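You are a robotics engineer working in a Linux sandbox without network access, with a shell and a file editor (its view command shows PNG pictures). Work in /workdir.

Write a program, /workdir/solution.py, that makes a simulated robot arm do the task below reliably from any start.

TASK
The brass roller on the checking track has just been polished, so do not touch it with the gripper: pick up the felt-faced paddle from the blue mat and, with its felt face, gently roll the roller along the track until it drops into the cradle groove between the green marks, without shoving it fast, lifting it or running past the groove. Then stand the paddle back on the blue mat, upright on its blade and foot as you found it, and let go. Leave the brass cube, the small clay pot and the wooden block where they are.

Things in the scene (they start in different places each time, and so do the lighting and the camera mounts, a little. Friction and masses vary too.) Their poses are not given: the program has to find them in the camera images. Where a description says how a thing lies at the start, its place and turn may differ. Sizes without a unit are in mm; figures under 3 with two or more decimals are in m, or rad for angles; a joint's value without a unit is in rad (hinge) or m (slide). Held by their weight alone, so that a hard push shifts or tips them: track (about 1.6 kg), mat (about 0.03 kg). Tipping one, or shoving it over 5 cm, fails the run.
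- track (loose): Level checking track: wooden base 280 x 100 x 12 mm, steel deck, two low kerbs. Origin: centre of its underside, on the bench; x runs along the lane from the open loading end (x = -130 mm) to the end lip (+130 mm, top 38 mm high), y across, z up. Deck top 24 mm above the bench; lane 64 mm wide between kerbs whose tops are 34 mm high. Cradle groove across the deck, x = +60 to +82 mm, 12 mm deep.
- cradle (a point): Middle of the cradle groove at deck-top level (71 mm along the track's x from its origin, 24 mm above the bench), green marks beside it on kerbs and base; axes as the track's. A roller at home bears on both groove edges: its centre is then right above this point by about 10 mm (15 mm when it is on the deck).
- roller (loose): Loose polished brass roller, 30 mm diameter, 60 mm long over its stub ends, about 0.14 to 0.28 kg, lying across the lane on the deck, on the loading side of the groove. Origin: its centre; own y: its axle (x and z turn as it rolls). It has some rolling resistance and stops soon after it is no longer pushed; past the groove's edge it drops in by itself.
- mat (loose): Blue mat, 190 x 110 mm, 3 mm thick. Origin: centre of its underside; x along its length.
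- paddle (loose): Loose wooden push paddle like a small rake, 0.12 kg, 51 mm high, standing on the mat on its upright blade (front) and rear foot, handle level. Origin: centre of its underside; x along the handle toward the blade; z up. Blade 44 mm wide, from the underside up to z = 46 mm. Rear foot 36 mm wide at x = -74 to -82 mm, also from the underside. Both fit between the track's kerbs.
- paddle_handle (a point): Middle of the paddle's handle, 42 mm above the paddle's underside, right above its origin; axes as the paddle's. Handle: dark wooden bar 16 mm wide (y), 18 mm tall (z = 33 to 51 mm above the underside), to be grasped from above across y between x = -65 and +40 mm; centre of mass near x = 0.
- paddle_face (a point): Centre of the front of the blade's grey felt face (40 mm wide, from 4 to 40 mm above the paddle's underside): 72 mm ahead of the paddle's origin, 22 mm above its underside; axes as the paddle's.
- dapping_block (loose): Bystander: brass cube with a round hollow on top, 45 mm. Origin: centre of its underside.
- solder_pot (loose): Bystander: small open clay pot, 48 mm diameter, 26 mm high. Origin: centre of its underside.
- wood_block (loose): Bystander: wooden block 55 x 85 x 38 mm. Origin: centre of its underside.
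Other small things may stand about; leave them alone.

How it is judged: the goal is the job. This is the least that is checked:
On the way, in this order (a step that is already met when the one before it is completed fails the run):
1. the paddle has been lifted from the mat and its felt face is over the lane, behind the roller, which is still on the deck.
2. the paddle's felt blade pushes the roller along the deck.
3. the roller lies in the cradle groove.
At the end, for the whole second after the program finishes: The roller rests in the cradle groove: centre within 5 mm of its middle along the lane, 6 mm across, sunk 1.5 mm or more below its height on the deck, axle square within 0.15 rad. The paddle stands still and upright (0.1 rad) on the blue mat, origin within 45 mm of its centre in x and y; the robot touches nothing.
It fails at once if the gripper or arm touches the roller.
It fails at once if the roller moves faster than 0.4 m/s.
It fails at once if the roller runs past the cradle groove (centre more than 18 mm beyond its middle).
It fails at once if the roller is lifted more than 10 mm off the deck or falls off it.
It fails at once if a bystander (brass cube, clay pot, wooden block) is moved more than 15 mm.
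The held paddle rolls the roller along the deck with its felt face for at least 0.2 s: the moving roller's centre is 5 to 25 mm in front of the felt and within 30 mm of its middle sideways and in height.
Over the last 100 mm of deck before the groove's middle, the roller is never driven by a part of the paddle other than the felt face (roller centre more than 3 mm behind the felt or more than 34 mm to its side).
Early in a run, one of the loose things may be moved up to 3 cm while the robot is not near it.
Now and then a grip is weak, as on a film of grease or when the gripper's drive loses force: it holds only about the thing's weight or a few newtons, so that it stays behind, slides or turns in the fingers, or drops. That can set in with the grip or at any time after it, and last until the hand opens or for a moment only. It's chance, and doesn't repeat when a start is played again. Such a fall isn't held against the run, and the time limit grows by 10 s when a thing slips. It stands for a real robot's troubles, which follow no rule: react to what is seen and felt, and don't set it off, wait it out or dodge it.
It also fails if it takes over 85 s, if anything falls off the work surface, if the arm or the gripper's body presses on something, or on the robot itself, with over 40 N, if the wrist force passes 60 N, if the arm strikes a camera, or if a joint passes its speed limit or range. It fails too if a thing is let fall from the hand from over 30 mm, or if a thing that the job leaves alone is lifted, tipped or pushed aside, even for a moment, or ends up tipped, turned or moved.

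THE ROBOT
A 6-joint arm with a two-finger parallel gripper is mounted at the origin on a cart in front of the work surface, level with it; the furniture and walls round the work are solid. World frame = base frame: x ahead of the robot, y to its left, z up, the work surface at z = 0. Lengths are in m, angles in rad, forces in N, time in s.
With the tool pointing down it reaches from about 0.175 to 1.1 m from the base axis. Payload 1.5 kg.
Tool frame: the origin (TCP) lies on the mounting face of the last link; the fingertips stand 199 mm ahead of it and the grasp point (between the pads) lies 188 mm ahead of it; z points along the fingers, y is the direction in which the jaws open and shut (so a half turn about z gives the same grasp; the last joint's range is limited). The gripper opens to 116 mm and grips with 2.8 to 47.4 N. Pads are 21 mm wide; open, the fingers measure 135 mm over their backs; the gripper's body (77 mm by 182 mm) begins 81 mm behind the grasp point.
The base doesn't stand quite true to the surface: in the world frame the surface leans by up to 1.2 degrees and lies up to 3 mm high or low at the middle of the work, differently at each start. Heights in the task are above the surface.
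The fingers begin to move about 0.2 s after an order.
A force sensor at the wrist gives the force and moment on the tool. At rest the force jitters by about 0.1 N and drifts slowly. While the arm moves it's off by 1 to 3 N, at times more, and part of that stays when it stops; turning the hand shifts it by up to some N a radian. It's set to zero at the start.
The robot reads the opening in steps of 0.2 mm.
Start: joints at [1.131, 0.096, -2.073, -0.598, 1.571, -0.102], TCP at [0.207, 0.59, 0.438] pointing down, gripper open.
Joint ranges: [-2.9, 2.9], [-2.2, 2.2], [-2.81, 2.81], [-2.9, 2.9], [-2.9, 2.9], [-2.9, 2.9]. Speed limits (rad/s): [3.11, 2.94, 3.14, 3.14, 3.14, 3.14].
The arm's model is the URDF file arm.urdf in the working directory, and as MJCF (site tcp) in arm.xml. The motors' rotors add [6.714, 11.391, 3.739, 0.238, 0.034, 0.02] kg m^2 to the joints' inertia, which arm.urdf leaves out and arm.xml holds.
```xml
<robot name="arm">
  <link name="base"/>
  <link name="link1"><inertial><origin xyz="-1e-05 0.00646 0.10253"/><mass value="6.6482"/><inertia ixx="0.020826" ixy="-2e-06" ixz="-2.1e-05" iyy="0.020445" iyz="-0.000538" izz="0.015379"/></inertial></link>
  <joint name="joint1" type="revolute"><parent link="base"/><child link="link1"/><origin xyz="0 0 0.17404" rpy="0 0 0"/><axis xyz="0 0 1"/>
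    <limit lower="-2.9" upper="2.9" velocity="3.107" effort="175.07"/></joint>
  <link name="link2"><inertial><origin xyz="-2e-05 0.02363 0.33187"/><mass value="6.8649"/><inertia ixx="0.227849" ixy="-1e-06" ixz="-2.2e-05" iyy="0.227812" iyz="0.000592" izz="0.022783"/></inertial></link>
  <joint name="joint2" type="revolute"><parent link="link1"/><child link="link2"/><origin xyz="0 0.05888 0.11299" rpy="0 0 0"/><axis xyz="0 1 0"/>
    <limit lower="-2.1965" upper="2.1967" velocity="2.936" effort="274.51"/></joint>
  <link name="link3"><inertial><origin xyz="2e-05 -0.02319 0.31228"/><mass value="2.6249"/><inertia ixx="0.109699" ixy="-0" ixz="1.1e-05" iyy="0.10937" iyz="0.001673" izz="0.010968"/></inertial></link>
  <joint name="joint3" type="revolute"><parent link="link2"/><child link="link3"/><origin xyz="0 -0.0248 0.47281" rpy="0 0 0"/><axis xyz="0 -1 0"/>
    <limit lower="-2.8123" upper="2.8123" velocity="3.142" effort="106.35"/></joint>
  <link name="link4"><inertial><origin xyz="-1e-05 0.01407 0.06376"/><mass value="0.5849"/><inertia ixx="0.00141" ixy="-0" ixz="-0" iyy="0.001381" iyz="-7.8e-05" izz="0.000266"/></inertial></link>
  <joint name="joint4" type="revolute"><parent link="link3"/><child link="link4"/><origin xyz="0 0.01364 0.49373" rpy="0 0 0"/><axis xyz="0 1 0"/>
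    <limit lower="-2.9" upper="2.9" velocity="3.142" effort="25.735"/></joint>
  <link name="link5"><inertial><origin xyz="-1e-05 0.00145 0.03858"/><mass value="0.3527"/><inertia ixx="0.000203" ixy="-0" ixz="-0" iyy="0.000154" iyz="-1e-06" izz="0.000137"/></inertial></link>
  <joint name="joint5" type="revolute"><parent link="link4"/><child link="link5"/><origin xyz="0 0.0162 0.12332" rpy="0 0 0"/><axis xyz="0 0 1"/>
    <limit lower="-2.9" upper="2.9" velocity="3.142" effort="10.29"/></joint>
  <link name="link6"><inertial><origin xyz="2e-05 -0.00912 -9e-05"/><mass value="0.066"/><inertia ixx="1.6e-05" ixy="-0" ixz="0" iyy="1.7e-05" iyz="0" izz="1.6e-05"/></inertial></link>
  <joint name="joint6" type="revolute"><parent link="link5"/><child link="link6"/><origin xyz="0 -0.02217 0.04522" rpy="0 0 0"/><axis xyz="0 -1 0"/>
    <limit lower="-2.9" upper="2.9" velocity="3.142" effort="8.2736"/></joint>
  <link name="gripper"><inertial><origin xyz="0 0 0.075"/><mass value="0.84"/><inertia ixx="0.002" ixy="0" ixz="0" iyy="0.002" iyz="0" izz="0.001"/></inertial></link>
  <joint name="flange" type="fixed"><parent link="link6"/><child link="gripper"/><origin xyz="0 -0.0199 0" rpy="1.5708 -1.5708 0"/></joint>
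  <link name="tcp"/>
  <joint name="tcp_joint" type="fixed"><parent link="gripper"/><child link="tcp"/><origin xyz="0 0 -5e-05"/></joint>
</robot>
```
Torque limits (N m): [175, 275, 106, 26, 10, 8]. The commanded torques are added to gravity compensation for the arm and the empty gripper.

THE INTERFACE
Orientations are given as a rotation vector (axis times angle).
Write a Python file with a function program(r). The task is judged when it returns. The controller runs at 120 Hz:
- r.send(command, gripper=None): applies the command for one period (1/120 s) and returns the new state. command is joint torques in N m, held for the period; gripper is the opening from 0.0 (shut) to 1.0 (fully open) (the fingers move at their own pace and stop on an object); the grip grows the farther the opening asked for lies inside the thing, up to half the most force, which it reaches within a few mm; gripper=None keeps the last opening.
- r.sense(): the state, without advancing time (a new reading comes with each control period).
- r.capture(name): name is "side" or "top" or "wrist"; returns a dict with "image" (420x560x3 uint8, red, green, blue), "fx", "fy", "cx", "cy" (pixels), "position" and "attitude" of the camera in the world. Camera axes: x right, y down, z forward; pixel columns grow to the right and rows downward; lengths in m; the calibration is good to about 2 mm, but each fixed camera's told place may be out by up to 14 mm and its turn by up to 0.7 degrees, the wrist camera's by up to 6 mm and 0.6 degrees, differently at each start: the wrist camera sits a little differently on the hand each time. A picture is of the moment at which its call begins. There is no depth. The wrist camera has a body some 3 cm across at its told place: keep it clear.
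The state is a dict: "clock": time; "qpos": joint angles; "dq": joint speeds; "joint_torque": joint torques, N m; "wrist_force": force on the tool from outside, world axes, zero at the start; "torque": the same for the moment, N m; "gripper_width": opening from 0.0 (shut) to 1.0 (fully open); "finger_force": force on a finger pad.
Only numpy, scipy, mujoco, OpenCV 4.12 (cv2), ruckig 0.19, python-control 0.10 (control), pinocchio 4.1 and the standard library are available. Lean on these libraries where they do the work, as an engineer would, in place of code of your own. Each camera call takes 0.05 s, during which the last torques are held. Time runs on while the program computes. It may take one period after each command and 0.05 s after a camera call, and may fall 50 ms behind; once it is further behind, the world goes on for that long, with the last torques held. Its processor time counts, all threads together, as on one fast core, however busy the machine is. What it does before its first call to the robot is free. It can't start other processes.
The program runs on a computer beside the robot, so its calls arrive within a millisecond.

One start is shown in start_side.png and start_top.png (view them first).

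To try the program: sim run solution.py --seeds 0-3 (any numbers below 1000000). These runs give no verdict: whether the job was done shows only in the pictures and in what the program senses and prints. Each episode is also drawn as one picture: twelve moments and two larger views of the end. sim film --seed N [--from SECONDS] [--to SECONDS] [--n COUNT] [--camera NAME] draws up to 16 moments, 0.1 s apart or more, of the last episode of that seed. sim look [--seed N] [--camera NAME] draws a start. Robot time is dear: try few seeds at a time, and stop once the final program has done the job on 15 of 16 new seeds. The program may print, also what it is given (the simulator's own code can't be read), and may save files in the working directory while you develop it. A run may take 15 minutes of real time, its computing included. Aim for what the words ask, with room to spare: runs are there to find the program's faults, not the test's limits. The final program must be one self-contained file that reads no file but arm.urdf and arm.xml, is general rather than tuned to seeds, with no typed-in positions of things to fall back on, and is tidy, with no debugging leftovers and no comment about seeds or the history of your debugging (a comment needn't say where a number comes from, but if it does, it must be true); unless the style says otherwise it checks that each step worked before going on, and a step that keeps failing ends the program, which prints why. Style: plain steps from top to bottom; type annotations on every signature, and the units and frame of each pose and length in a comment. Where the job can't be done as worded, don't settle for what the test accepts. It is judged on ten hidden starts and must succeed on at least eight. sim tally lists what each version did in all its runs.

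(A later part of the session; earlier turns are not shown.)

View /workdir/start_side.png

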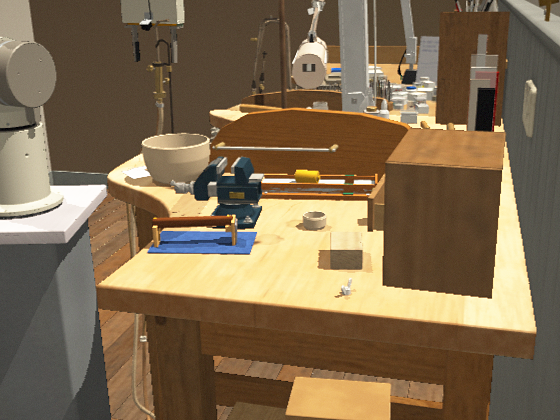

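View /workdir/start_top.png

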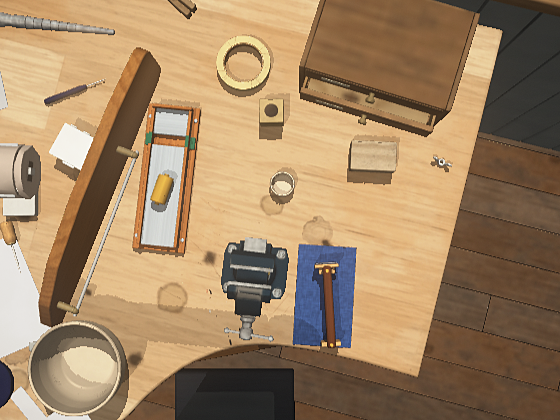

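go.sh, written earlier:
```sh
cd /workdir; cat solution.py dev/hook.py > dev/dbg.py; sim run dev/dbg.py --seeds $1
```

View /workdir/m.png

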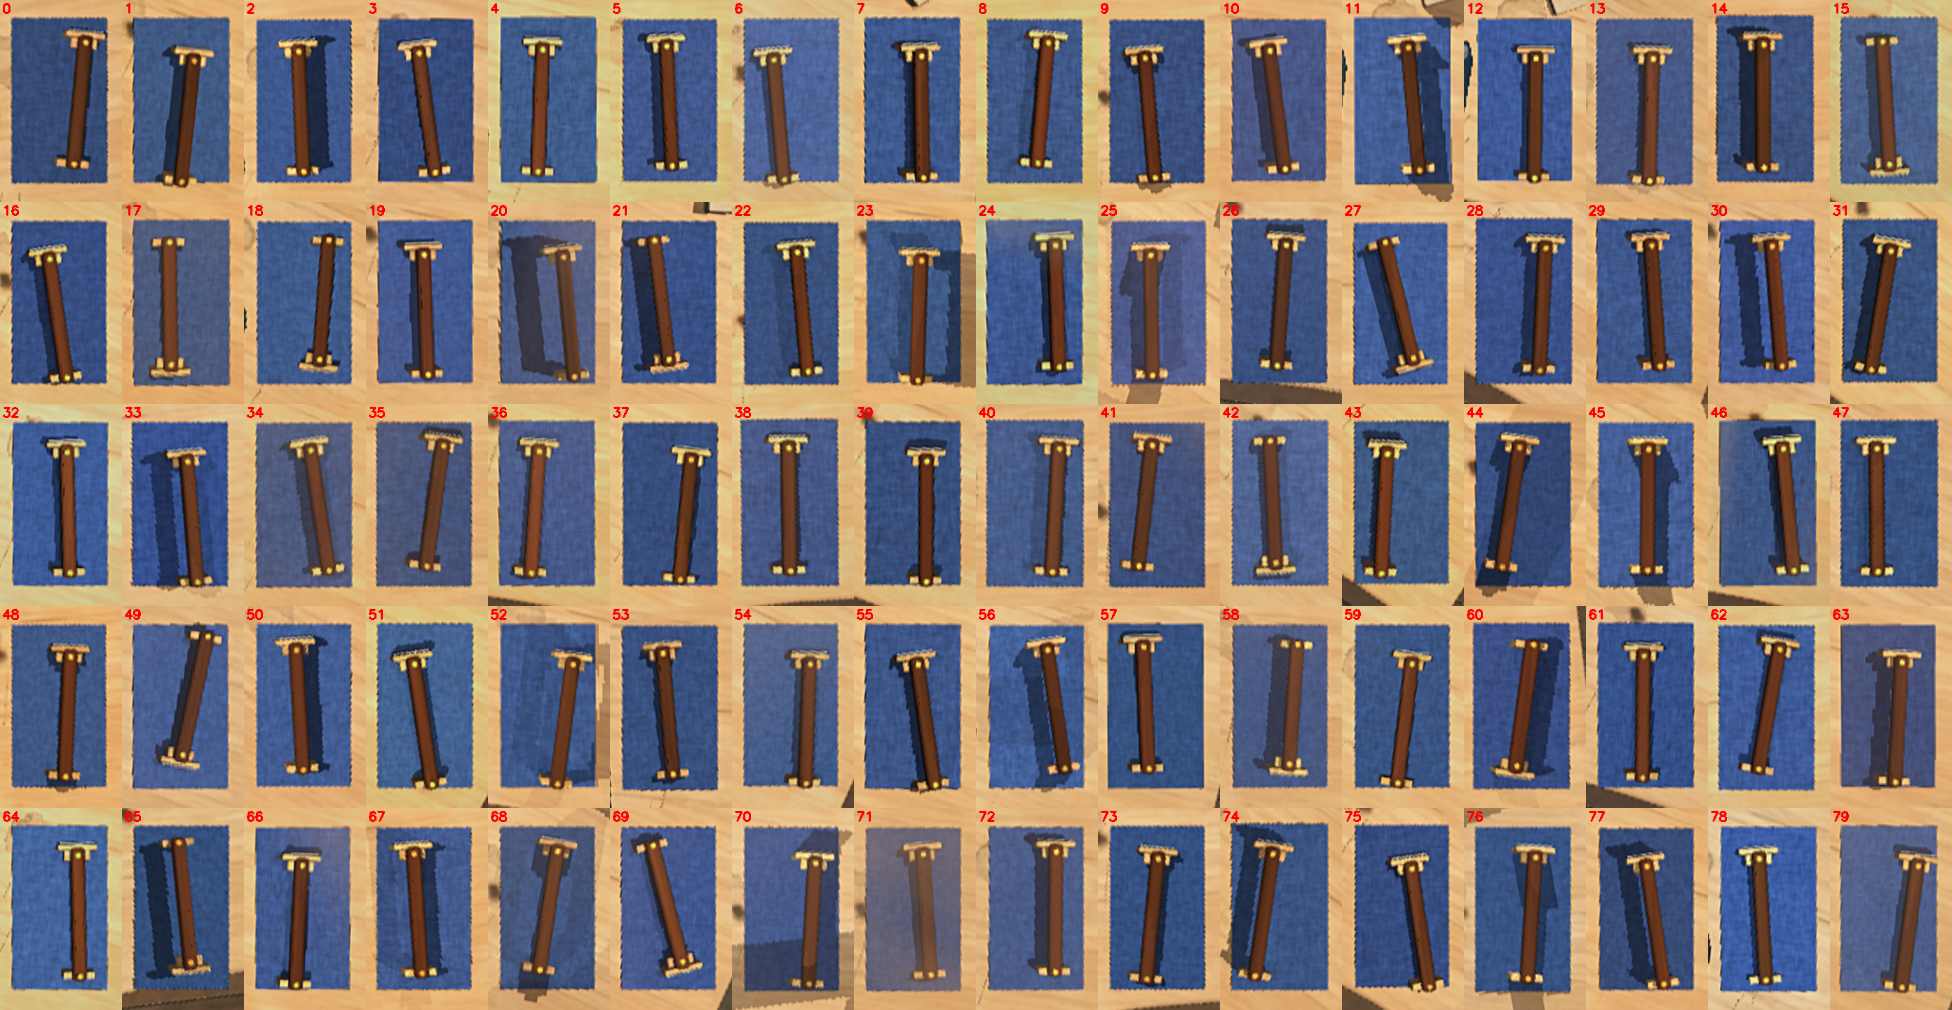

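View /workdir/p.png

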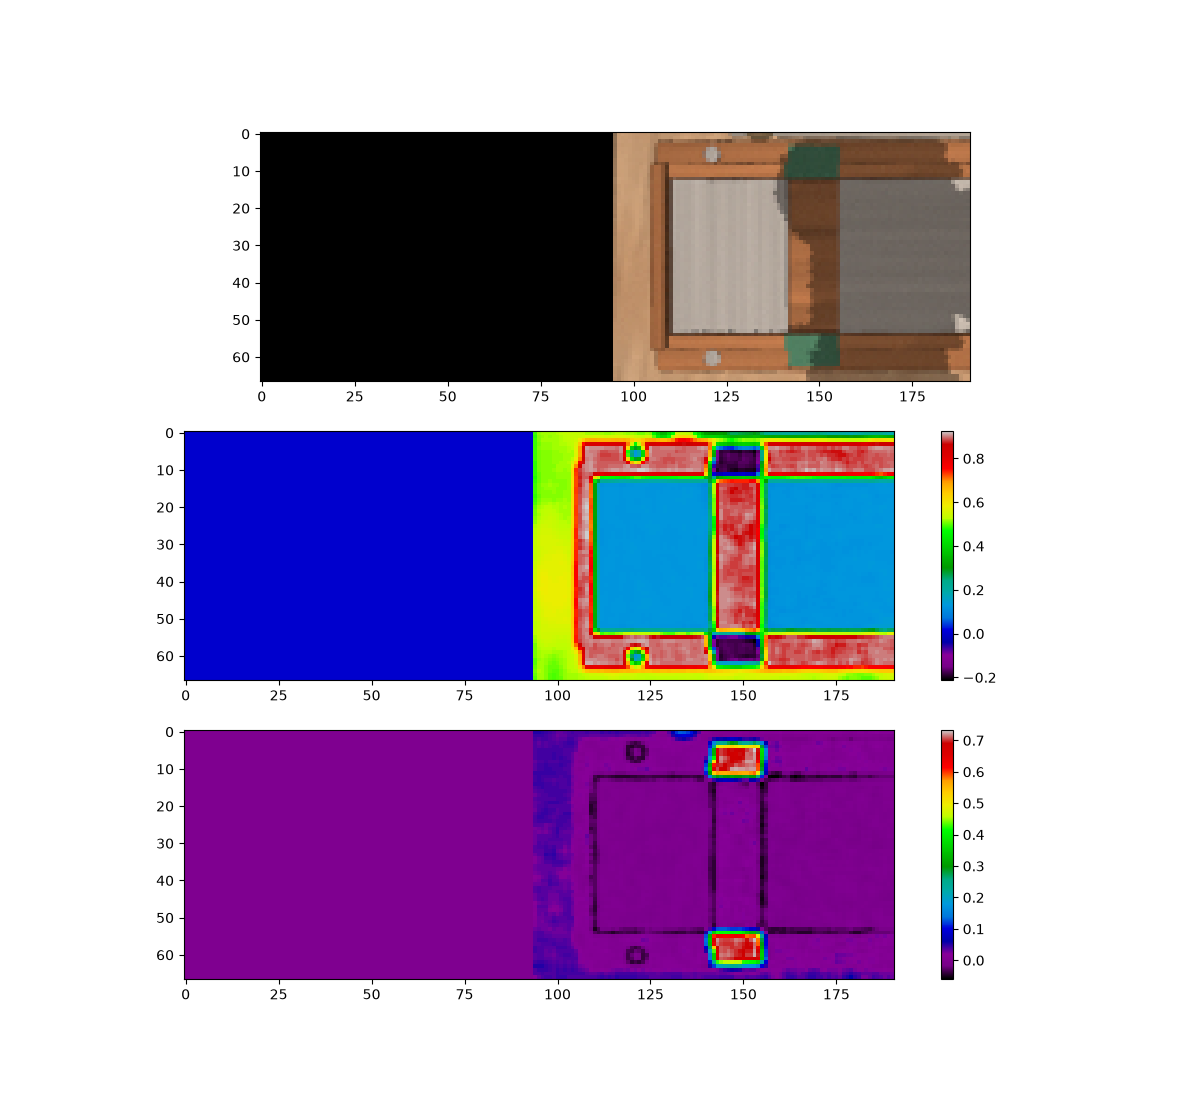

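```bash
cd /workdir && sed -n 1,560p solution.py
```

```bash
cd /workdir && sed -n 560,1120p solution.py
```

```bash
cd /workdir && cat dev/hook.py dev/go.sh dev/vt.py dev/t19.py; sim tally; ls data | head -50
```

```text
"""Roll the brass roller into the cradle groove with the felt-faced paddle.

Lengths are in m, angles in rad, forces in N and times in s.  A pose is a 4x4 matrix.
Frames: "world" is the robot's base frame; "track", "mat" and "paddle" are those of the task.
"hand" has its origin at the grasp point, x to the wrist camera's side and z up the fingers, so
it is level when the tool points down.  "blade" is the paddle frame shifted along x to the plane
of the felt.  "roller" has its origin at the roller's centre and x along its axle.
"""
from dataclasses import dataclass, field, replace
from typing import Any, Callable, NamedTuple

import cv2
import mujoco
import numpy as np
import ruckig
from scipy.optimize import least_squares
from scipy.spatial.transform import Rotation

cv2.setNumThreads(1)
Array = np.ndarray
DEGREE = np.pi / 180

DECK = 0.024            # m, height of the deck, track frame
KERB = 0.034            # m, height of the kerbs, track frame
LANE = 0.032            # m, half width of the lane
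GROOVE = 0.071          # m, middle of the groove along x, track frame
GROOVE_HALF = 0.011     # m, half width of the groove
MAT_TOP = 0.003         # m, height of the mat's top, mat frame
RADIUS = 0.015          # m, radius of the roller
BARREL = 0.026          # m, half length of the roller without its stubs
STUB = 0.030            # m, half length of the roller over its stubs
STUB_RADIUS = 0.0043    # m
FACE = 0.072            # m, plane of the felt along x, paddle frame
FELT_HALF = 0.020       # m, half width of the felt
BLADE_HALF = 0.022      # m, half width of the blade
GRASP = 0.045           # m, height of the grasp point, paddle frame
OPEN = 0.046            # m, opening of the fingers about the handle
CARRY = 0.150           # m above the bench: the paddle's underside when carried
BOARD_HEIGHT, RAIL_HEIGHT, VISE_HEIGHT, BOWL_HEIGHT = 0.182, 0.085, 0.125, 0.098    # m above the bench


class Failure(Exception):
    """A step did not work; the text says why."""


class Slip(Failure):
    """The paddle is no longer held as it was taken."""


# ---------------------------------------------------------------- poses

def pose(x: float = 0.0, y: float = 0.0, z: float = 0.0,
         yaw: float = 0.0, pitch: float = 0.0, roll: float = 0.0) -> Array:
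    """Pose at (x, y, z) m in its parent frame, turned about z, the new y and the new x (rad)."""
    result = np.eye(4)
    result[:3, :3] = Rotation.from_euler("ZYX", [yaw, pitch, roll]).as_matrix()
    result[:3, 3] = x, y, z
    return result


def coordinates(frame: Array) -> Array:
    """The six numbers (m, rad) from which pose() makes this pose."""
    return np.r_[frame[:3, 3], Rotation.from_matrix(frame[:3, :3]).as_euler("ZYX")]


def offset(step: Any) -> Array:
    """Pose from a shift (m) and a rotation vector (rad), six numbers in its parent frame."""
    result = np.eye(4)
    result[:3, :3] = cv2.Rodrigues(np.array(step[3:], float))[0]
    result[:3, 3] = step[:3]
    return result


def inverse(frame: Array) -> Array:
    """Pose of the parent frame in the given frame."""
    return np.linalg.inv(frame)


def apply(frame: Array, points: Any) -> Array:
    """Points (m) of the given frame, in its parent frame."""
    return np.asarray(points) @ frame[:3, :3].T + frame[:3, 3]


def heading(frame: Array) -> float:
    """Direction (rad) of the frame's x axis about its parent's z axis."""
    return float(np.arctan2(frame[1, 0], frame[0, 0]))


def shifted(frame: Array, distance: float, direction: float) -> Array:
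    """A pose moved level by distance (m) in this direction (rad) of its parent frame."""
    return pose(distance * np.cos(direction), distance * np.sin(direction)) @ frame


# ---------------------------------------------------------------- fitting outlines to pictures

# Colour contrasts, as weights of log red, green and blue.  Shadows leave them nearly unchanged.
WARM = np.array([1.0, 0.0, -1.0], np.float32)
RED = np.array([1.0, -1.0, 0.0], np.float32)
YELLOW = np.array([-1.0, 2.0, -1.0], np.float32)
BRASS = np.array([-0.5, 1.5, -1.0], np.float32)


def chroma(colours: Array, weights: Array) -> Array:
    """One colour contrast of some colours."""
    return np.log(colours + 3.0) @ weights


@dataclass
class View:
    """A picture with what is needed to measure in it."""
    image: Array        # red, green, blue as floats
    focal: Array        # pixels
    centre: Array       # pixels
    camera: Array       # pose of the camera, world frame

    def project(self, points: Array, frame: Array) -> Array:
        """Pixels of points (m) of a frame, whose pose is in the world frame."""
        seen = apply(inverse(self.camera) @ frame, points)
        return seen[..., :2] / seen[..., 2:] * self.focal + self.centre

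    def locate(self, pixels: Array, frame: Array, height: float) -> Array:
        """Points (m, in the frame) where the pixels' rays meet its plane z = height (m)."""
        eye = inverse(frame) @ self.camera
        rays = np.c_[(pixels - self.centre) / self.focal, np.ones(len(pixels))] @ eye[:3, :3].T
        return eye[:3, 3] + rays * (height - eye[2, 3]) / rays[:, 2:]

    def sample(self, pixels: Array) -> Array:
        """Colours at an (n, m, 2) grid of pixels; black outside the picture."""
        return cv2.remap(self.image, pixels.astype(np.float32), None, cv2.INTER_LINEAR)

    def plan(self, frame: Array, x: Array, y: Array, height: float) -> Array:
        """Colours over a grid x, y (m) of the plane z = height (m) of a frame."""
        return self.sample(self.project(np.dstack([x, y, np.full_like(x, height)]), frame))

    def contrast(self, weights: Array) -> Array:
        """One colour contrast of the whole picture, less its median, which is the bench's."""
        values = chroma(cv2.GaussianBlur(self.image, (0, 0), 0.6), weights)
        return values - np.median(values[::4, ::4])


# An edge: its two ends (m, the thing's frame) and the contrast that is higher on its left.
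Edge = tuple[Any, Any, Array]
Outline = Callable[[View, Array], list[Edge]]


@dataclass
class Matches:
    """Points on a thing's edges, and where those edges were found in a picture."""
    points: Array       # m, the thing's frame
    normals: Array      # unit vectors across the edges, in the picture
    pixels: Array
    share: float        # of the points looked for, the share found

    def errors(self, view: View, frame: Array) -> Array:
        """Misses (pixels) if the thing has this pose in the world frame."""
        return np.sum((view.project(self.points, frame) - self.pixels) * self.normals, axis=1)


def match_edges(view: View, frame: Array, outline: Outline, reach: float) -> Matches:
    """Seek the outline within reach (pixels) of where this pose (world frame) puts it."""
    starts, ends, weights = (np.array(column) for column in zip(*outline(view, frame)))
    spans = view.project(ends, frame) - view.project(starts, frame)
    lengths = np.linalg.norm(spans, axis=1) + 1e-9
    counts = np.clip(lengths / 3.0, 1, 30).astype(int)
    owner = np.repeat(np.arange(len(starts)), counts)
    along = np.concatenate([(np.arange(count) + 0.5) / count for count in counts])
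    points = starts[owner] + along[:, None] * (ends - starts)[owner]
    normals = (spans[:, ::-1] * [1, -1] / lengths[:, None])[owner]
    pixels = view.project(points, frame)

    # The steepest rise in contrast picks the edge.
    steps = np.arange(-reach - 1.5, reach + 1.6, 0.5)
    colours = view.sample(pixels[:, None] + steps[:, None] * normals[:, None])
    profile = np.einsum("nmc,nc->nm", np.log(colours + 3.0), weights[owner])
    rise = profile[:, 6:] - profile[:, :-6]
    rise[np.minimum(colours[:, 6:], colours[:, :-6]).sum(axis=2) < 20] = 0.0
    best = np.argmax(rise * (1.0 - 0.3 * np.abs(steps[3:-3]) / reach), axis=1)
    pixels = pixels + steps[3:-3][best, None] * normals

    # The blend of the colours on its two sides places it to a fraction of a pixel.
    colours = view.sample(pixels[:, None] + np.arange(-2.25, 2.3, 0.5)[:, None] * normals[:, None])
    change = colours[:, -1] - colours[:, 0]
    blend = np.einsum("nmc,nc->nm", colours - colours[:, :1], change)
    blend /= np.sum(change ** 2, axis=1)[:, None] + 1e-6
    pixels = pixels + 5.0 * (0.5 - np.clip(blend, 0, 1).mean(axis=1))[:, None] * normals

    inside = np.all((pixels > 4) & (pixels < np.array(view.image.shape[1::-1]) - 5), axis=1)
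    found = inside & (rise[np.arange(len(best)), best] > 0.12)
    return Matches(points[found], normals[found], pixels[found], found.sum() / max(inside.sum(), 1))


def fit_pose(views: list[View], guess: Array, outline: Outline, leeway: list[float],
             reaches: tuple[float, ...]) -> tuple[Array, float]:
    """Pose (world frame) that best fits the pictures, and the share of the outline that it fits.

    leeway is the likely error of the guess along (m) and about (rad) the thing's own axes;
    reaches (pixels) are those of the successive searches for its edges.
    """
    scale = np.diag(leeway)[np.array(leeway) > 0]
    amounts = np.zeros(len(scale))

    def misses(trial: Array) -> Array:
        frame = guess @ offset(trial @ scale)
        return np.concatenate([found.errors(view, frame) for view, found in zip(views, matches)])

    for reach in reaches:
        matches = [match_edges(view, guess @ offset(amounts @ scale), outline, reach) for view in views]
        if min(len(found.points) for found in matches) < 10:
            return guess, 0.0
        amounts = least_squares(lambda trial: np.r_[misses(trial), 0.3 * trial], amounts,
                                loss="cauchy", f_scale=reach / 5, max_nfev=8).x
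    share = np.mean([found.share for found in matches]) * np.mean(np.abs(misses(amounts)) < 1.0)
    return guess @ offset(amounts @ scale), float(share)


def silhouette(view: View, frame: Array, corners: Array, weights: Array) -> list[Edge]:
    """Edges round a convex body (corners in m, its own frame) whose contrast is the higher."""
    ring = cv2.convexHull(view.project(corners, frame).astype(np.float32),
                          clockwise=True, returnPoints=False).ravel()
    return [(corners[a], corners[b], weights) for a, b in zip(ring, np.roll(ring, -1))]


def track_outline(view: View, frame: Array) -> list[Edge]:
    """Borders between the steel deck and the wood round it, as seen from this camera."""
    x, y, _ = (inverse(frame) @ view.camera)[:3, 3]                         # m, track frame
    base, near, far = 0.012, GROOVE - GROOVE_HALF, GROOVE + GROOVE_HALF     # m, track frame
    left, right = (DECK if y < LANE else KERB), (DECK if y > -LANE else KERB)
    edges = []
    for start, end in ((-0.125, -0.035), (-0.035, near - 0.008), (far + 0.008, 0.120)):
        edges.append(((start, LANE, left), (end, LANE, left), WARM))
        edges.append(((end, -LANE, right), (start, -LANE, right), WARM))
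    for at, side in ((-0.130, 1), (near, -1), (far, 1), (0.130, -1)):
        height = DECK if side * (x - at) > 0 or at > far else base
        edges.append(((at, -0.025 * side, height), (at, 0.025 * side, height), WARM))
    return edges


def mat_outline(view: View, frame: Array) -> list[Edge]:
    """Border of the blue mat."""
    corners = np.array([(x, y, z) for x in (-0.095, 0.095) for y in (-0.055, 0.055)
                        for z in (0.0, MAT_TOP)])                           # m, mat frame
    return silhouette(view, frame, corners, -WARM)


def roller_outline(view: View, frame: Array) -> list[Edge]:
    """Border of the roller's barrel, but for the part that the stubs may hide."""
    turns = np.linspace(0, 2 * np.pi, 32, endpoint=False)
    rings = ((BARREL - 0.001, RADIUS), (BARREL, RADIUS - 0.001))            # m along the axle, radius
    corners = np.vstack([np.c_[np.full(32, end * x), radius * np.cos(turns), radius * np.sin(turns)]
                         for x, radius in rings for end in (-1, 1)])
    eye = (inverse(frame) @ view.camera)[:3, 3]                             # m, roller frame
    across = np.array([0.0, eye[2], -eye[1]]) / np.hypot(eye[1], eye[2])
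    return [edge for edge in silhouette(view, frame, corners, BRASS)
            if (edge[0] @ across) * (edge[1] @ across) > 0.006 ** 2]


def paddle_front_outline(view: View, frame: Array, start: float = 0.012) -> list[Edge]:
    """The handle's sides ahead of x = start (m, paddle frame), its front pin and the blade's top."""
    turns = np.linspace(0, 2 * np.pi, 12, endpoint=False)
    y = 0.0042 * (np.cos(turns) + np.sign(np.cos(turns + 0.1)))             # m, the rounded bar
    z = 0.042 + 0.004 * np.sin(turns) + 0.005 * np.sign(np.sin(turns + 0.1))
    bar = np.vstack([np.c_[np.full(12, x), y, z] for x in (start, 0.062)])
    pin = np.c_[0.058 + 0.0033 * np.cos(turns), 0.0033 * np.sin(turns), np.full(12, 0.0515)]
    edges = [edge for edge in silhouette(view, frame, bar, RED) if edge[0][0] != edge[1][0]]
    edges += [(pin[index - 1], pin[index], YELLOW) for index in range(12)]
    return edges + [((0.070, -0.019, 0.046), (0.070, 0.019, 0.046), WARM)]


def paddle_outline(view: View, frame: Array) -> list[Edge]:
    """The same with the whole handle, for the paddle when it is not in the hand."""
    return paddle_front_outline(view, frame, -0.075)


# ---------------------------------------------------------------- finding the things

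def blobs(mask: Array, least: int) -> list[Array]:
    """Pixels of each connected patch of at least so many pixels, the largest first."""
    count, labels, stats, _ = cv2.connectedComponentsWithStats(mask.astype(np.uint8))
    found = []
    for label in sorted(range(1, count), key=lambda index: -stats[index, 4]):
        left, top, width, height, area = stats[label]
        if area >= least:
            rows, columns = np.nonzero(labels[top:top + height, left:left + width] == label)
            found.append(np.c_[columns + left, rows + top].astype(float))
    return found


def morph(mask: Array, operation: int, size: int) -> Array:
    """A mask after an opening, closing or dilation by a square of this size (pixels)."""
    return cv2.morphologyEx(mask.astype(np.uint8), operation, np.ones((size, size))) > 0


def bounding_box(points: Array) -> tuple[Array, float, float]:
    """Level pose (x along the long side), length and width (m) of a box round some points."""
    (x, y), (length, width), degrees = cv2.minAreaRect(points[:, :2].astype(np.float32))
    if length < width:
        length, width, degrees = width, length, degrees + 90
    return pose(x, y, yaw=((degrees + 90) % 180 - 90) * DEGREE), length, width


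def best_placing(votes: Array, cell: float, boxes: list[tuple[float, float, float]],
                 yaws: Array) -> tuple[float, int, int, float]:
    """Score, row, column and yaw (rad) at which a shape gathers most votes on a plan.

    The shape is made of concentric boxes: length (m), width (m), weight.  cell is in m.
    """
    half = int(np.hypot(*boxes[0][:2]) / cell / 2) + 1
    placings = []
    for yaw in yaws:
        shape = np.zeros((2 * half + 1, 2 * half + 1), np.float32)
        for length, width, weight in boxes:
            corners = cv2.boxPoints(((half, half), (length / cell, width / cell), yaw / DEGREE))
            cv2.fillConvexPoly(shape, np.rint(corners).astype(int), weight)
        _, score, _, (column, row) = cv2.minMaxLoc(cv2.matchTemplate(votes, shape, cv2.TM_CCORR))
        placings.append((score, row + half, column + half, yaw))
    return max(placings)


def spot_mat(view: View) -> Array:
    """Rough pose of the mat, world frame."""
    blue = morph((view.contrast(WARM) < -0.65) & (view.contrast(YELLOW) < -0.04), cv2.MORPH_OPEN, 3)
    handle = int(0.024 * view.focal[0] / view.camera[2, 3])                 # pixels, to be bridged
    for blob in blobs(blue, 1000) + blobs(morph(blue, cv2.MORPH_CLOSE, handle), 1000):
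        box, length, width = bounding_box(view.locate(blob, np.eye(4), MAT_TOP))
        if abs(length - 0.190) < 0.02 and abs(width - 0.110) < 0.02:
            return fit_pose([view], box, mat_outline, [0.005, 0.005, 0, 0, 0, 0.05], (6, 3))[0]
    raise Failure("the blue mat is not in sight")


def spot_track(view: View) -> Array:
    """Rough pose of the track, world frame, found by its two green marks."""
    green = (view.contrast(RED) < -0.35) & (view.contrast(YELLOW) > 0.3) & (view.image[..., 1] > 35)
    marks = [view.locate(blob, np.eye(4), DECK).mean(axis=0)
             for blob in blobs(morph(green, cv2.MORPH_CLOSE, 3), 12)[:8]]   # m, world frame
    fits = [(np.eye(4), 0.0)]
    for left in marks:
        for right in marks:
            if 0.065 < np.linalg.norm(left - right) < 0.100:
                x, y, _ = (left + right) / 2
                yaw = np.arctan2(right[0] - left[0], left[1] - right[1])
                fits.append(fit_pose([view], pose(x, y, yaw=yaw) @ pose(-GROOVE), track_outline,
                                     [0.005, 0.005, 0, 0, 0, 0.1], (10, 5, 3)))
    track, share = max(fits, key=lambda fit: fit[1])
    if share < 0.4:
        raise Failure("the track is not in sight")
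    return track


def spot_paddle(view: View, support: Array, pitch_leeway: float = 0.0) -> Array:
    """Pose (world frame) of the paddle standing near the origin of a support (pose, world frame).

    It stands on the support's plane z = 0, or roughly so if its pitch is given leeway (rad).
    """
    cell = 0.002                                                            # m
    x, y = np.meshgrid(np.arange(-75, 76) * cell, np.arange(-75, 76) * cell)    # m, support frame
    colours = view.plan(support, x, y, 0.047)
    brown = chroma(colours, RED) - 0.12 * np.log(colours.sum(axis=2) + 30.0)
    _, row, column, yaw = best_placing(brown - np.median(brown), cell,
                                       [(0.164, 0.030, -0.8), (0.148, 0.014, 1.0)],
                                       np.arange(-90, 90, 3) * DEGREE)
    leeway = [0.005, 0.003, 0.1 * pitch_leeway, 0, pitch_leeway, 0.03]
    fits = [fit_pose([view], support @ pose(x[row, column], y[row, column], 0, yaw + turn) @ pose(along),
                     paddle_outline, leeway, (6, 3, 2))
            for turn in (0.0, np.pi) for along in (0.004, 0.011)]
    paddle, share = max(fits, key=lambda fit: fit[1])
    if share < 0.55:
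        raise Failure("the paddle is not in sight, or not upright")
    return paddle


class Roller(NamedTuple):
    """Where the roller lies, in the track frame."""
    x: float            # m
    y: float            # m
    yaw: float          # rad, of the axle: 0 along the lane, +-pi/2 square across it

    @property
    def skew(self) -> float:
        """How far (rad) the axle is from square across the lane."""
        return np.pi / 2 - abs(self.yaw)

    def frame(self) -> Array:
        """Its pose in the track frame, sunk as far as the groove lets it."""
        overhang = max(0.0, GROOVE_HALF - abs(self.x - GROOVE)) if self.skew < 0.3 else 0.0     # m
        return pose(self.x, self.y, DECK + np.sqrt(RADIUS ** 2 - overhang ** 2), self.yaw)


def spot_roller(view: View, track: Array) -> Roller:
    """The roller in the lane of a track whose pose is in the world frame."""
    cell = 0.0015                                                           # m
    x, y = np.meshgrid(np.arange(-100, 91) * cell, np.arange(-33, 34) * cell)   # m, track frame
    colours = view.plan(track, x, y, DECK + RADIUS)
    warm, yellow = (chroma(cv2.blur(colours, (3, 3)), weights) for weights in (WARM, YELLOW))
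    seen = colours.sum(axis=2) > 40
    lane = seen & (np.abs(y) < LANE)
    if lane.sum() < 500:
        raise Failure("the lane is not in sight")
    steel, wood = np.quantile(warm[lane], 0.15), np.quantile(warm[seen], 0.85)
    deck = lane & (warm <= steel + 0.25 * (wood - steel))
    brass = seen & (warm > steel + 0.65 * (wood - steel)) & (yellow > np.median(yellow[deck]) + 0.13)
    score, row, column, yaw = best_placing(
        brass.astype(np.float32) - deck, cell,
        [(2 * BARREL, 2 * RADIUS, 1.0), (2 * STUB, 2 * STUB_RADIUS, 1.0)], np.arange(-90, 90, 10) * DEGREE)
    roller = Roller(x[row, column], y[row, column], yaw)
    for reaches in ((8, 4), (4, 2)):
        frame, share = fit_pose([view], track @ roller.frame(), roller_outline,
                                [0.003, 0.003, 0, 0, 0, 0.1], reaches)
        frame = inverse(track) @ frame
        roller = Roller(frame[0, 3], frame[1, 3], (heading(frame) + np.pi / 2) % np.pi - np.pi / 2)
    if score < 120 or share < 0.3:
        raise Failure("the roller is not in sight")
    return roller


def calibrate(track_view: View, mat_views: list[View]) -> tuple[Array, Array, Array]:
    """Fit the wrist camera's mount and the lie of the bench to pictures of the track and the mat.

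    Returns the camera's true pose in its told frame, and the track's and mat's in the world frame.
    """
    track, mat = spot_track(track_view), spot_mat(mat_views[-1])
    sightings = [(track_view, track, track_outline)] + [(view, mat, mat_outline) for view in mat_views]
    matches = []
    for view, frame, outline in sightings:
        seen, share = fit_pose([view], frame, outline, [0.01, 0.01, 0.005, 0.01, 0.02, 0.03], (20, 8, 3))
        if share < 0.4:
            raise Failure("the track or the mat does not fit its picture")
        matches.append(match_edges(view, seen, outline, 3))
    middle = pose(*(track[:3, 3] + mat[:3, 3]) / 2)                         # world frame
    leeway = np.array([0.003] * 3 + [0.005] * 3     # the mount (m, rad)
                      + [0.005, 0.02, 0.02]         # height (m) and lean (rad) of the bench
                      + [0.01, 0.01, 0.03] * 2      # track and mat on the bench (m, m, rad)
                      + [1.0, 0.3])                 # pixels by which shading shifts the deck's edges

    def unpack(trial: Array) -> tuple[Array, Array, Array]:
        steps = trial * leeway
        bench = middle @ offset([0, 0, *steps[6:9], 0]) @ inverse(middle)
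        return (offset(steps[:6]), bench @ track @ offset([*steps[9:11], 0, 0, 0, steps[11]]),
                bench @ mat @ offset([*steps[12:14], 0, 0, 0, steps[14]]))

    def misses(trial: Array) -> list[Array]:
        mount, *frames = unpack(trial)
        errors = [found.errors(replace(view, camera=view.camera @ mount), frames[min(index, 1)])
                  for index, ((view, _, _), found) in enumerate(zip(sightings, matches))]
        errors[0] -= np.where(np.abs(matches[0].points[:, 1]) > 0.03, *(trial * leeway)[15:])
        return errors

    best = np.zeros(len(leeway))
    for loss in ("soft_l1", "cauchy"):
        best = least_squares(lambda trial: np.concatenate(misses(trial) + [0.5 * trial]), best,
                             loss=loss, f_scale=0.5, max_nfev=12).x
    if max(np.quantile(np.abs(miss), 0.7) for miss in misses(best)) > 0.8 or np.abs(best[:6]).max() > 4:
        raise Failure("the pictures of the mat disagree")
    return unpack(best)


class Furniture:
    """Heights of the backboard, the vise and the bowl round the track, from the top picture."""
    CELL = 0.002        # m
    HALF = 250          # cells from the track's origin to the edge of the map
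    MARGIN = 0.006      # m, kept sideways and in height

    def __init__(self, top: View, track: Array) -> None:
        """track: the track's pose (world frame) at the origin of the map."""
        self.heights = np.zeros((2 * self.HALF, 2 * self.HALF), np.float32)     # m above the bench
        warm, red = top.contrast(WARM), top.contrast(RED)

        # The bowl is the roundest thing of its size.
        radius = 0.083 * top.focal[0] / (top.camera[2, 3] - BOWL_HEIGHT)        # pixels
        grey = cv2.GaussianBlur(top.image.mean(axis=2).astype(np.uint8), (0, 0), 1.0)
        circles = cv2.HoughCircles(grey, cv2.HOUGH_GRADIENT_ALT, 1.5, 30, param1=100, param2=0.6,
                                   minRadius=int(0.88 * radius), maxRadius=int(1.15 * radius))
        turns = np.linspace(0, 2 * np.pi, 48)
        ring = np.c_[np.cos(turns), np.sin(turns)]
        bowl = np.zeros(grey.shape, np.uint8)
        if circles is not None:
            def rim_contrast(circle: Array) -> float:
                rings = circle[:2] + (circle[2] + np.arange(-4, 5))[:, None, None] * ring
                return float(np.quantile(np.ptp(top.sample(rings).mean(axis=2), axis=0), 0.35))

            circle = max(circles[0], key=rim_contrast)
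            self.add(top.locate(circle[:2] + (circle[2] + 1) * ring, track, BOWL_HEIGHT), BOWL_HEIGHT)
            cv2.circle(bowl, circle[:2].astype(int), int(1.3 * circle[2]), 1, -1)

        # The backboard is the long red-brown patch; a rail stands off its face.
        for blob in blobs(morph((warm > 0.15) & (red > 0.05) & (bowl == 0), cv2.MORPH_OPEN, 5), 1500):
            points = top.locate(blob, track, 0.0)                               # m, track frame
            points = points[np.abs(points[:, 1]) > 0.06]
            if len(points) > 1500 and np.ptp(points[:, 0]) > 0.35 and np.ptp(points[:, 1]) < 0.35:
                self.add(points, BOARD_HEIGHT)
                self.add(points - [0.0, 0.028 * np.sign(points[0, 1]), 0.0], RAIL_HEIGHT)

        # The vise is the nearest dark, colourless patch; the rim of its base is too low to matter.
        mat = (inverse(track) @ spot_mat(top))[:2, 3]                           # m, track frame
        patches = [top.locate(blob, track, 0.01)[:, :2]
                   for blob in blobs(morph(warm < -0.25, cv2.MORPH_CLOSE, 3), 1500)
                   if np.median(grey[tuple(blob.astype(int).T[::-1])]) < 0.7 * np.median(grey)]
        patches = [points for points in patches if np.linalg.norm(points.mean(axis=0) - mat) > 0.05
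                   and np.linalg.norm(points.mean(axis=0)) > 0.08]
        if patches:
            points = min(patches, key=lambda points: np.linalg.norm(points.mean(axis=0)))
            centred = points - points.mean(axis=0)
            along, across = np.linalg.svd(centred, full_matrices=False)[2] @ centred.T
            self.heights[self.cells(points[(np.abs(across) < 0.040) | (np.abs(along) > 0.075)])] = VISE_HEIGHT
        size = 2 * round(self.MARGIN / self.CELL) + 1
        self.heights = cv2.dilate(self.heights, cv2.getStructuringElement(cv2.MORPH_ELLIPSE, (size, size)))

    def cells(self, points: Array) -> tuple[Array, Array]:
        """Rows and columns of points (m, track frame)."""
        index = np.clip(np.rint(points / self.CELL).astype(int) + self.HALF, 0, 2 * self.HALF - 1)
        return index[..., 1], index[..., 0]

    def add(self, points: Array, height: float) -> None:
        """Enter the convex hull of some points (m, track frame) with this height (m)."""
        layer = np.zeros_like(self.heights)
        cv2.fillConvexPoly(layer, cv2.convexHull(np.stack(self.cells(points)[::-1], axis=1)), height)
        self.heights = np.maximum(self.heights, layer)

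    def clears(self, points: Array) -> bool:
        """Whether all the points (m, track frame) are clear of the furniture."""
        return bool(np.all(points[:, 2] > self.heights[self.cells(points)] + self.MARGIN))


# ---------------------------------------------------------------- the arm

PERIOD = 1 / 120                                            # s
HAND = pose(z=0.188, roll=np.pi)                            # pose of the hand, tool frame
DRY_FRICTION = np.array([9.0, 13.5, 7.0, 1.6, 0.6, 0.45])   # N m
WET_FRICTION = np.array([7.5, 10.0, 6.0, 0.5, 0.3, 0.3])    # N m s/rad
BANDWIDTH = 42.0                                            # rad/s
JAWS = 0.116                                                # m, the gripper's full opening


class Arm:
    """Moves the hand along straight lines by computed torque, and takes pictures."""

    def __init__(self, r: Any) -> None:
        self.model = mujoco.MjModel.from_xml_path("arm.xml")
        self.model.opt.gravity[:] = 0.0                 # the robot compensates for gravity itself
        self.data = mujoco.MjData(self.model)
        self.r = r
        self.state = r.sense()
        self.joints = np.array(self.state["qpos"])      # rad, as commanded
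        self.speeds = np.zeros(6)                       # rad/s, as commanded
        self.integral = np.zeros(6)                     # rad
        self.force = np.zeros(3)                        # N, smoothed, world frame
        self.opening = JAWS                             # m, as commanded
        self.holding = False                            # whether the paddle is between the pads
        self.mount = np.eye(4)                          # true pose of the wrist camera, its told frame
        self.planner = ruckig.Ruckig(6, PERIOD)
        self.path = ruckig.InputParameter(6)            # coordinates of the tip, world frame
        self.path.synchronization = ruckig.Synchronization.Phase
        self.steer(np.eye(4))

    def steer(self, tip: Array) -> None:
        """From now on, move() places this frame (pose in the hand frame)."""
        self.tip = tip
        self.path.current_position = coordinates(self.hand(self.joints) @ tip)

    def where(self) -> Array:
        """Commanded pose of the tip, world frame."""
```

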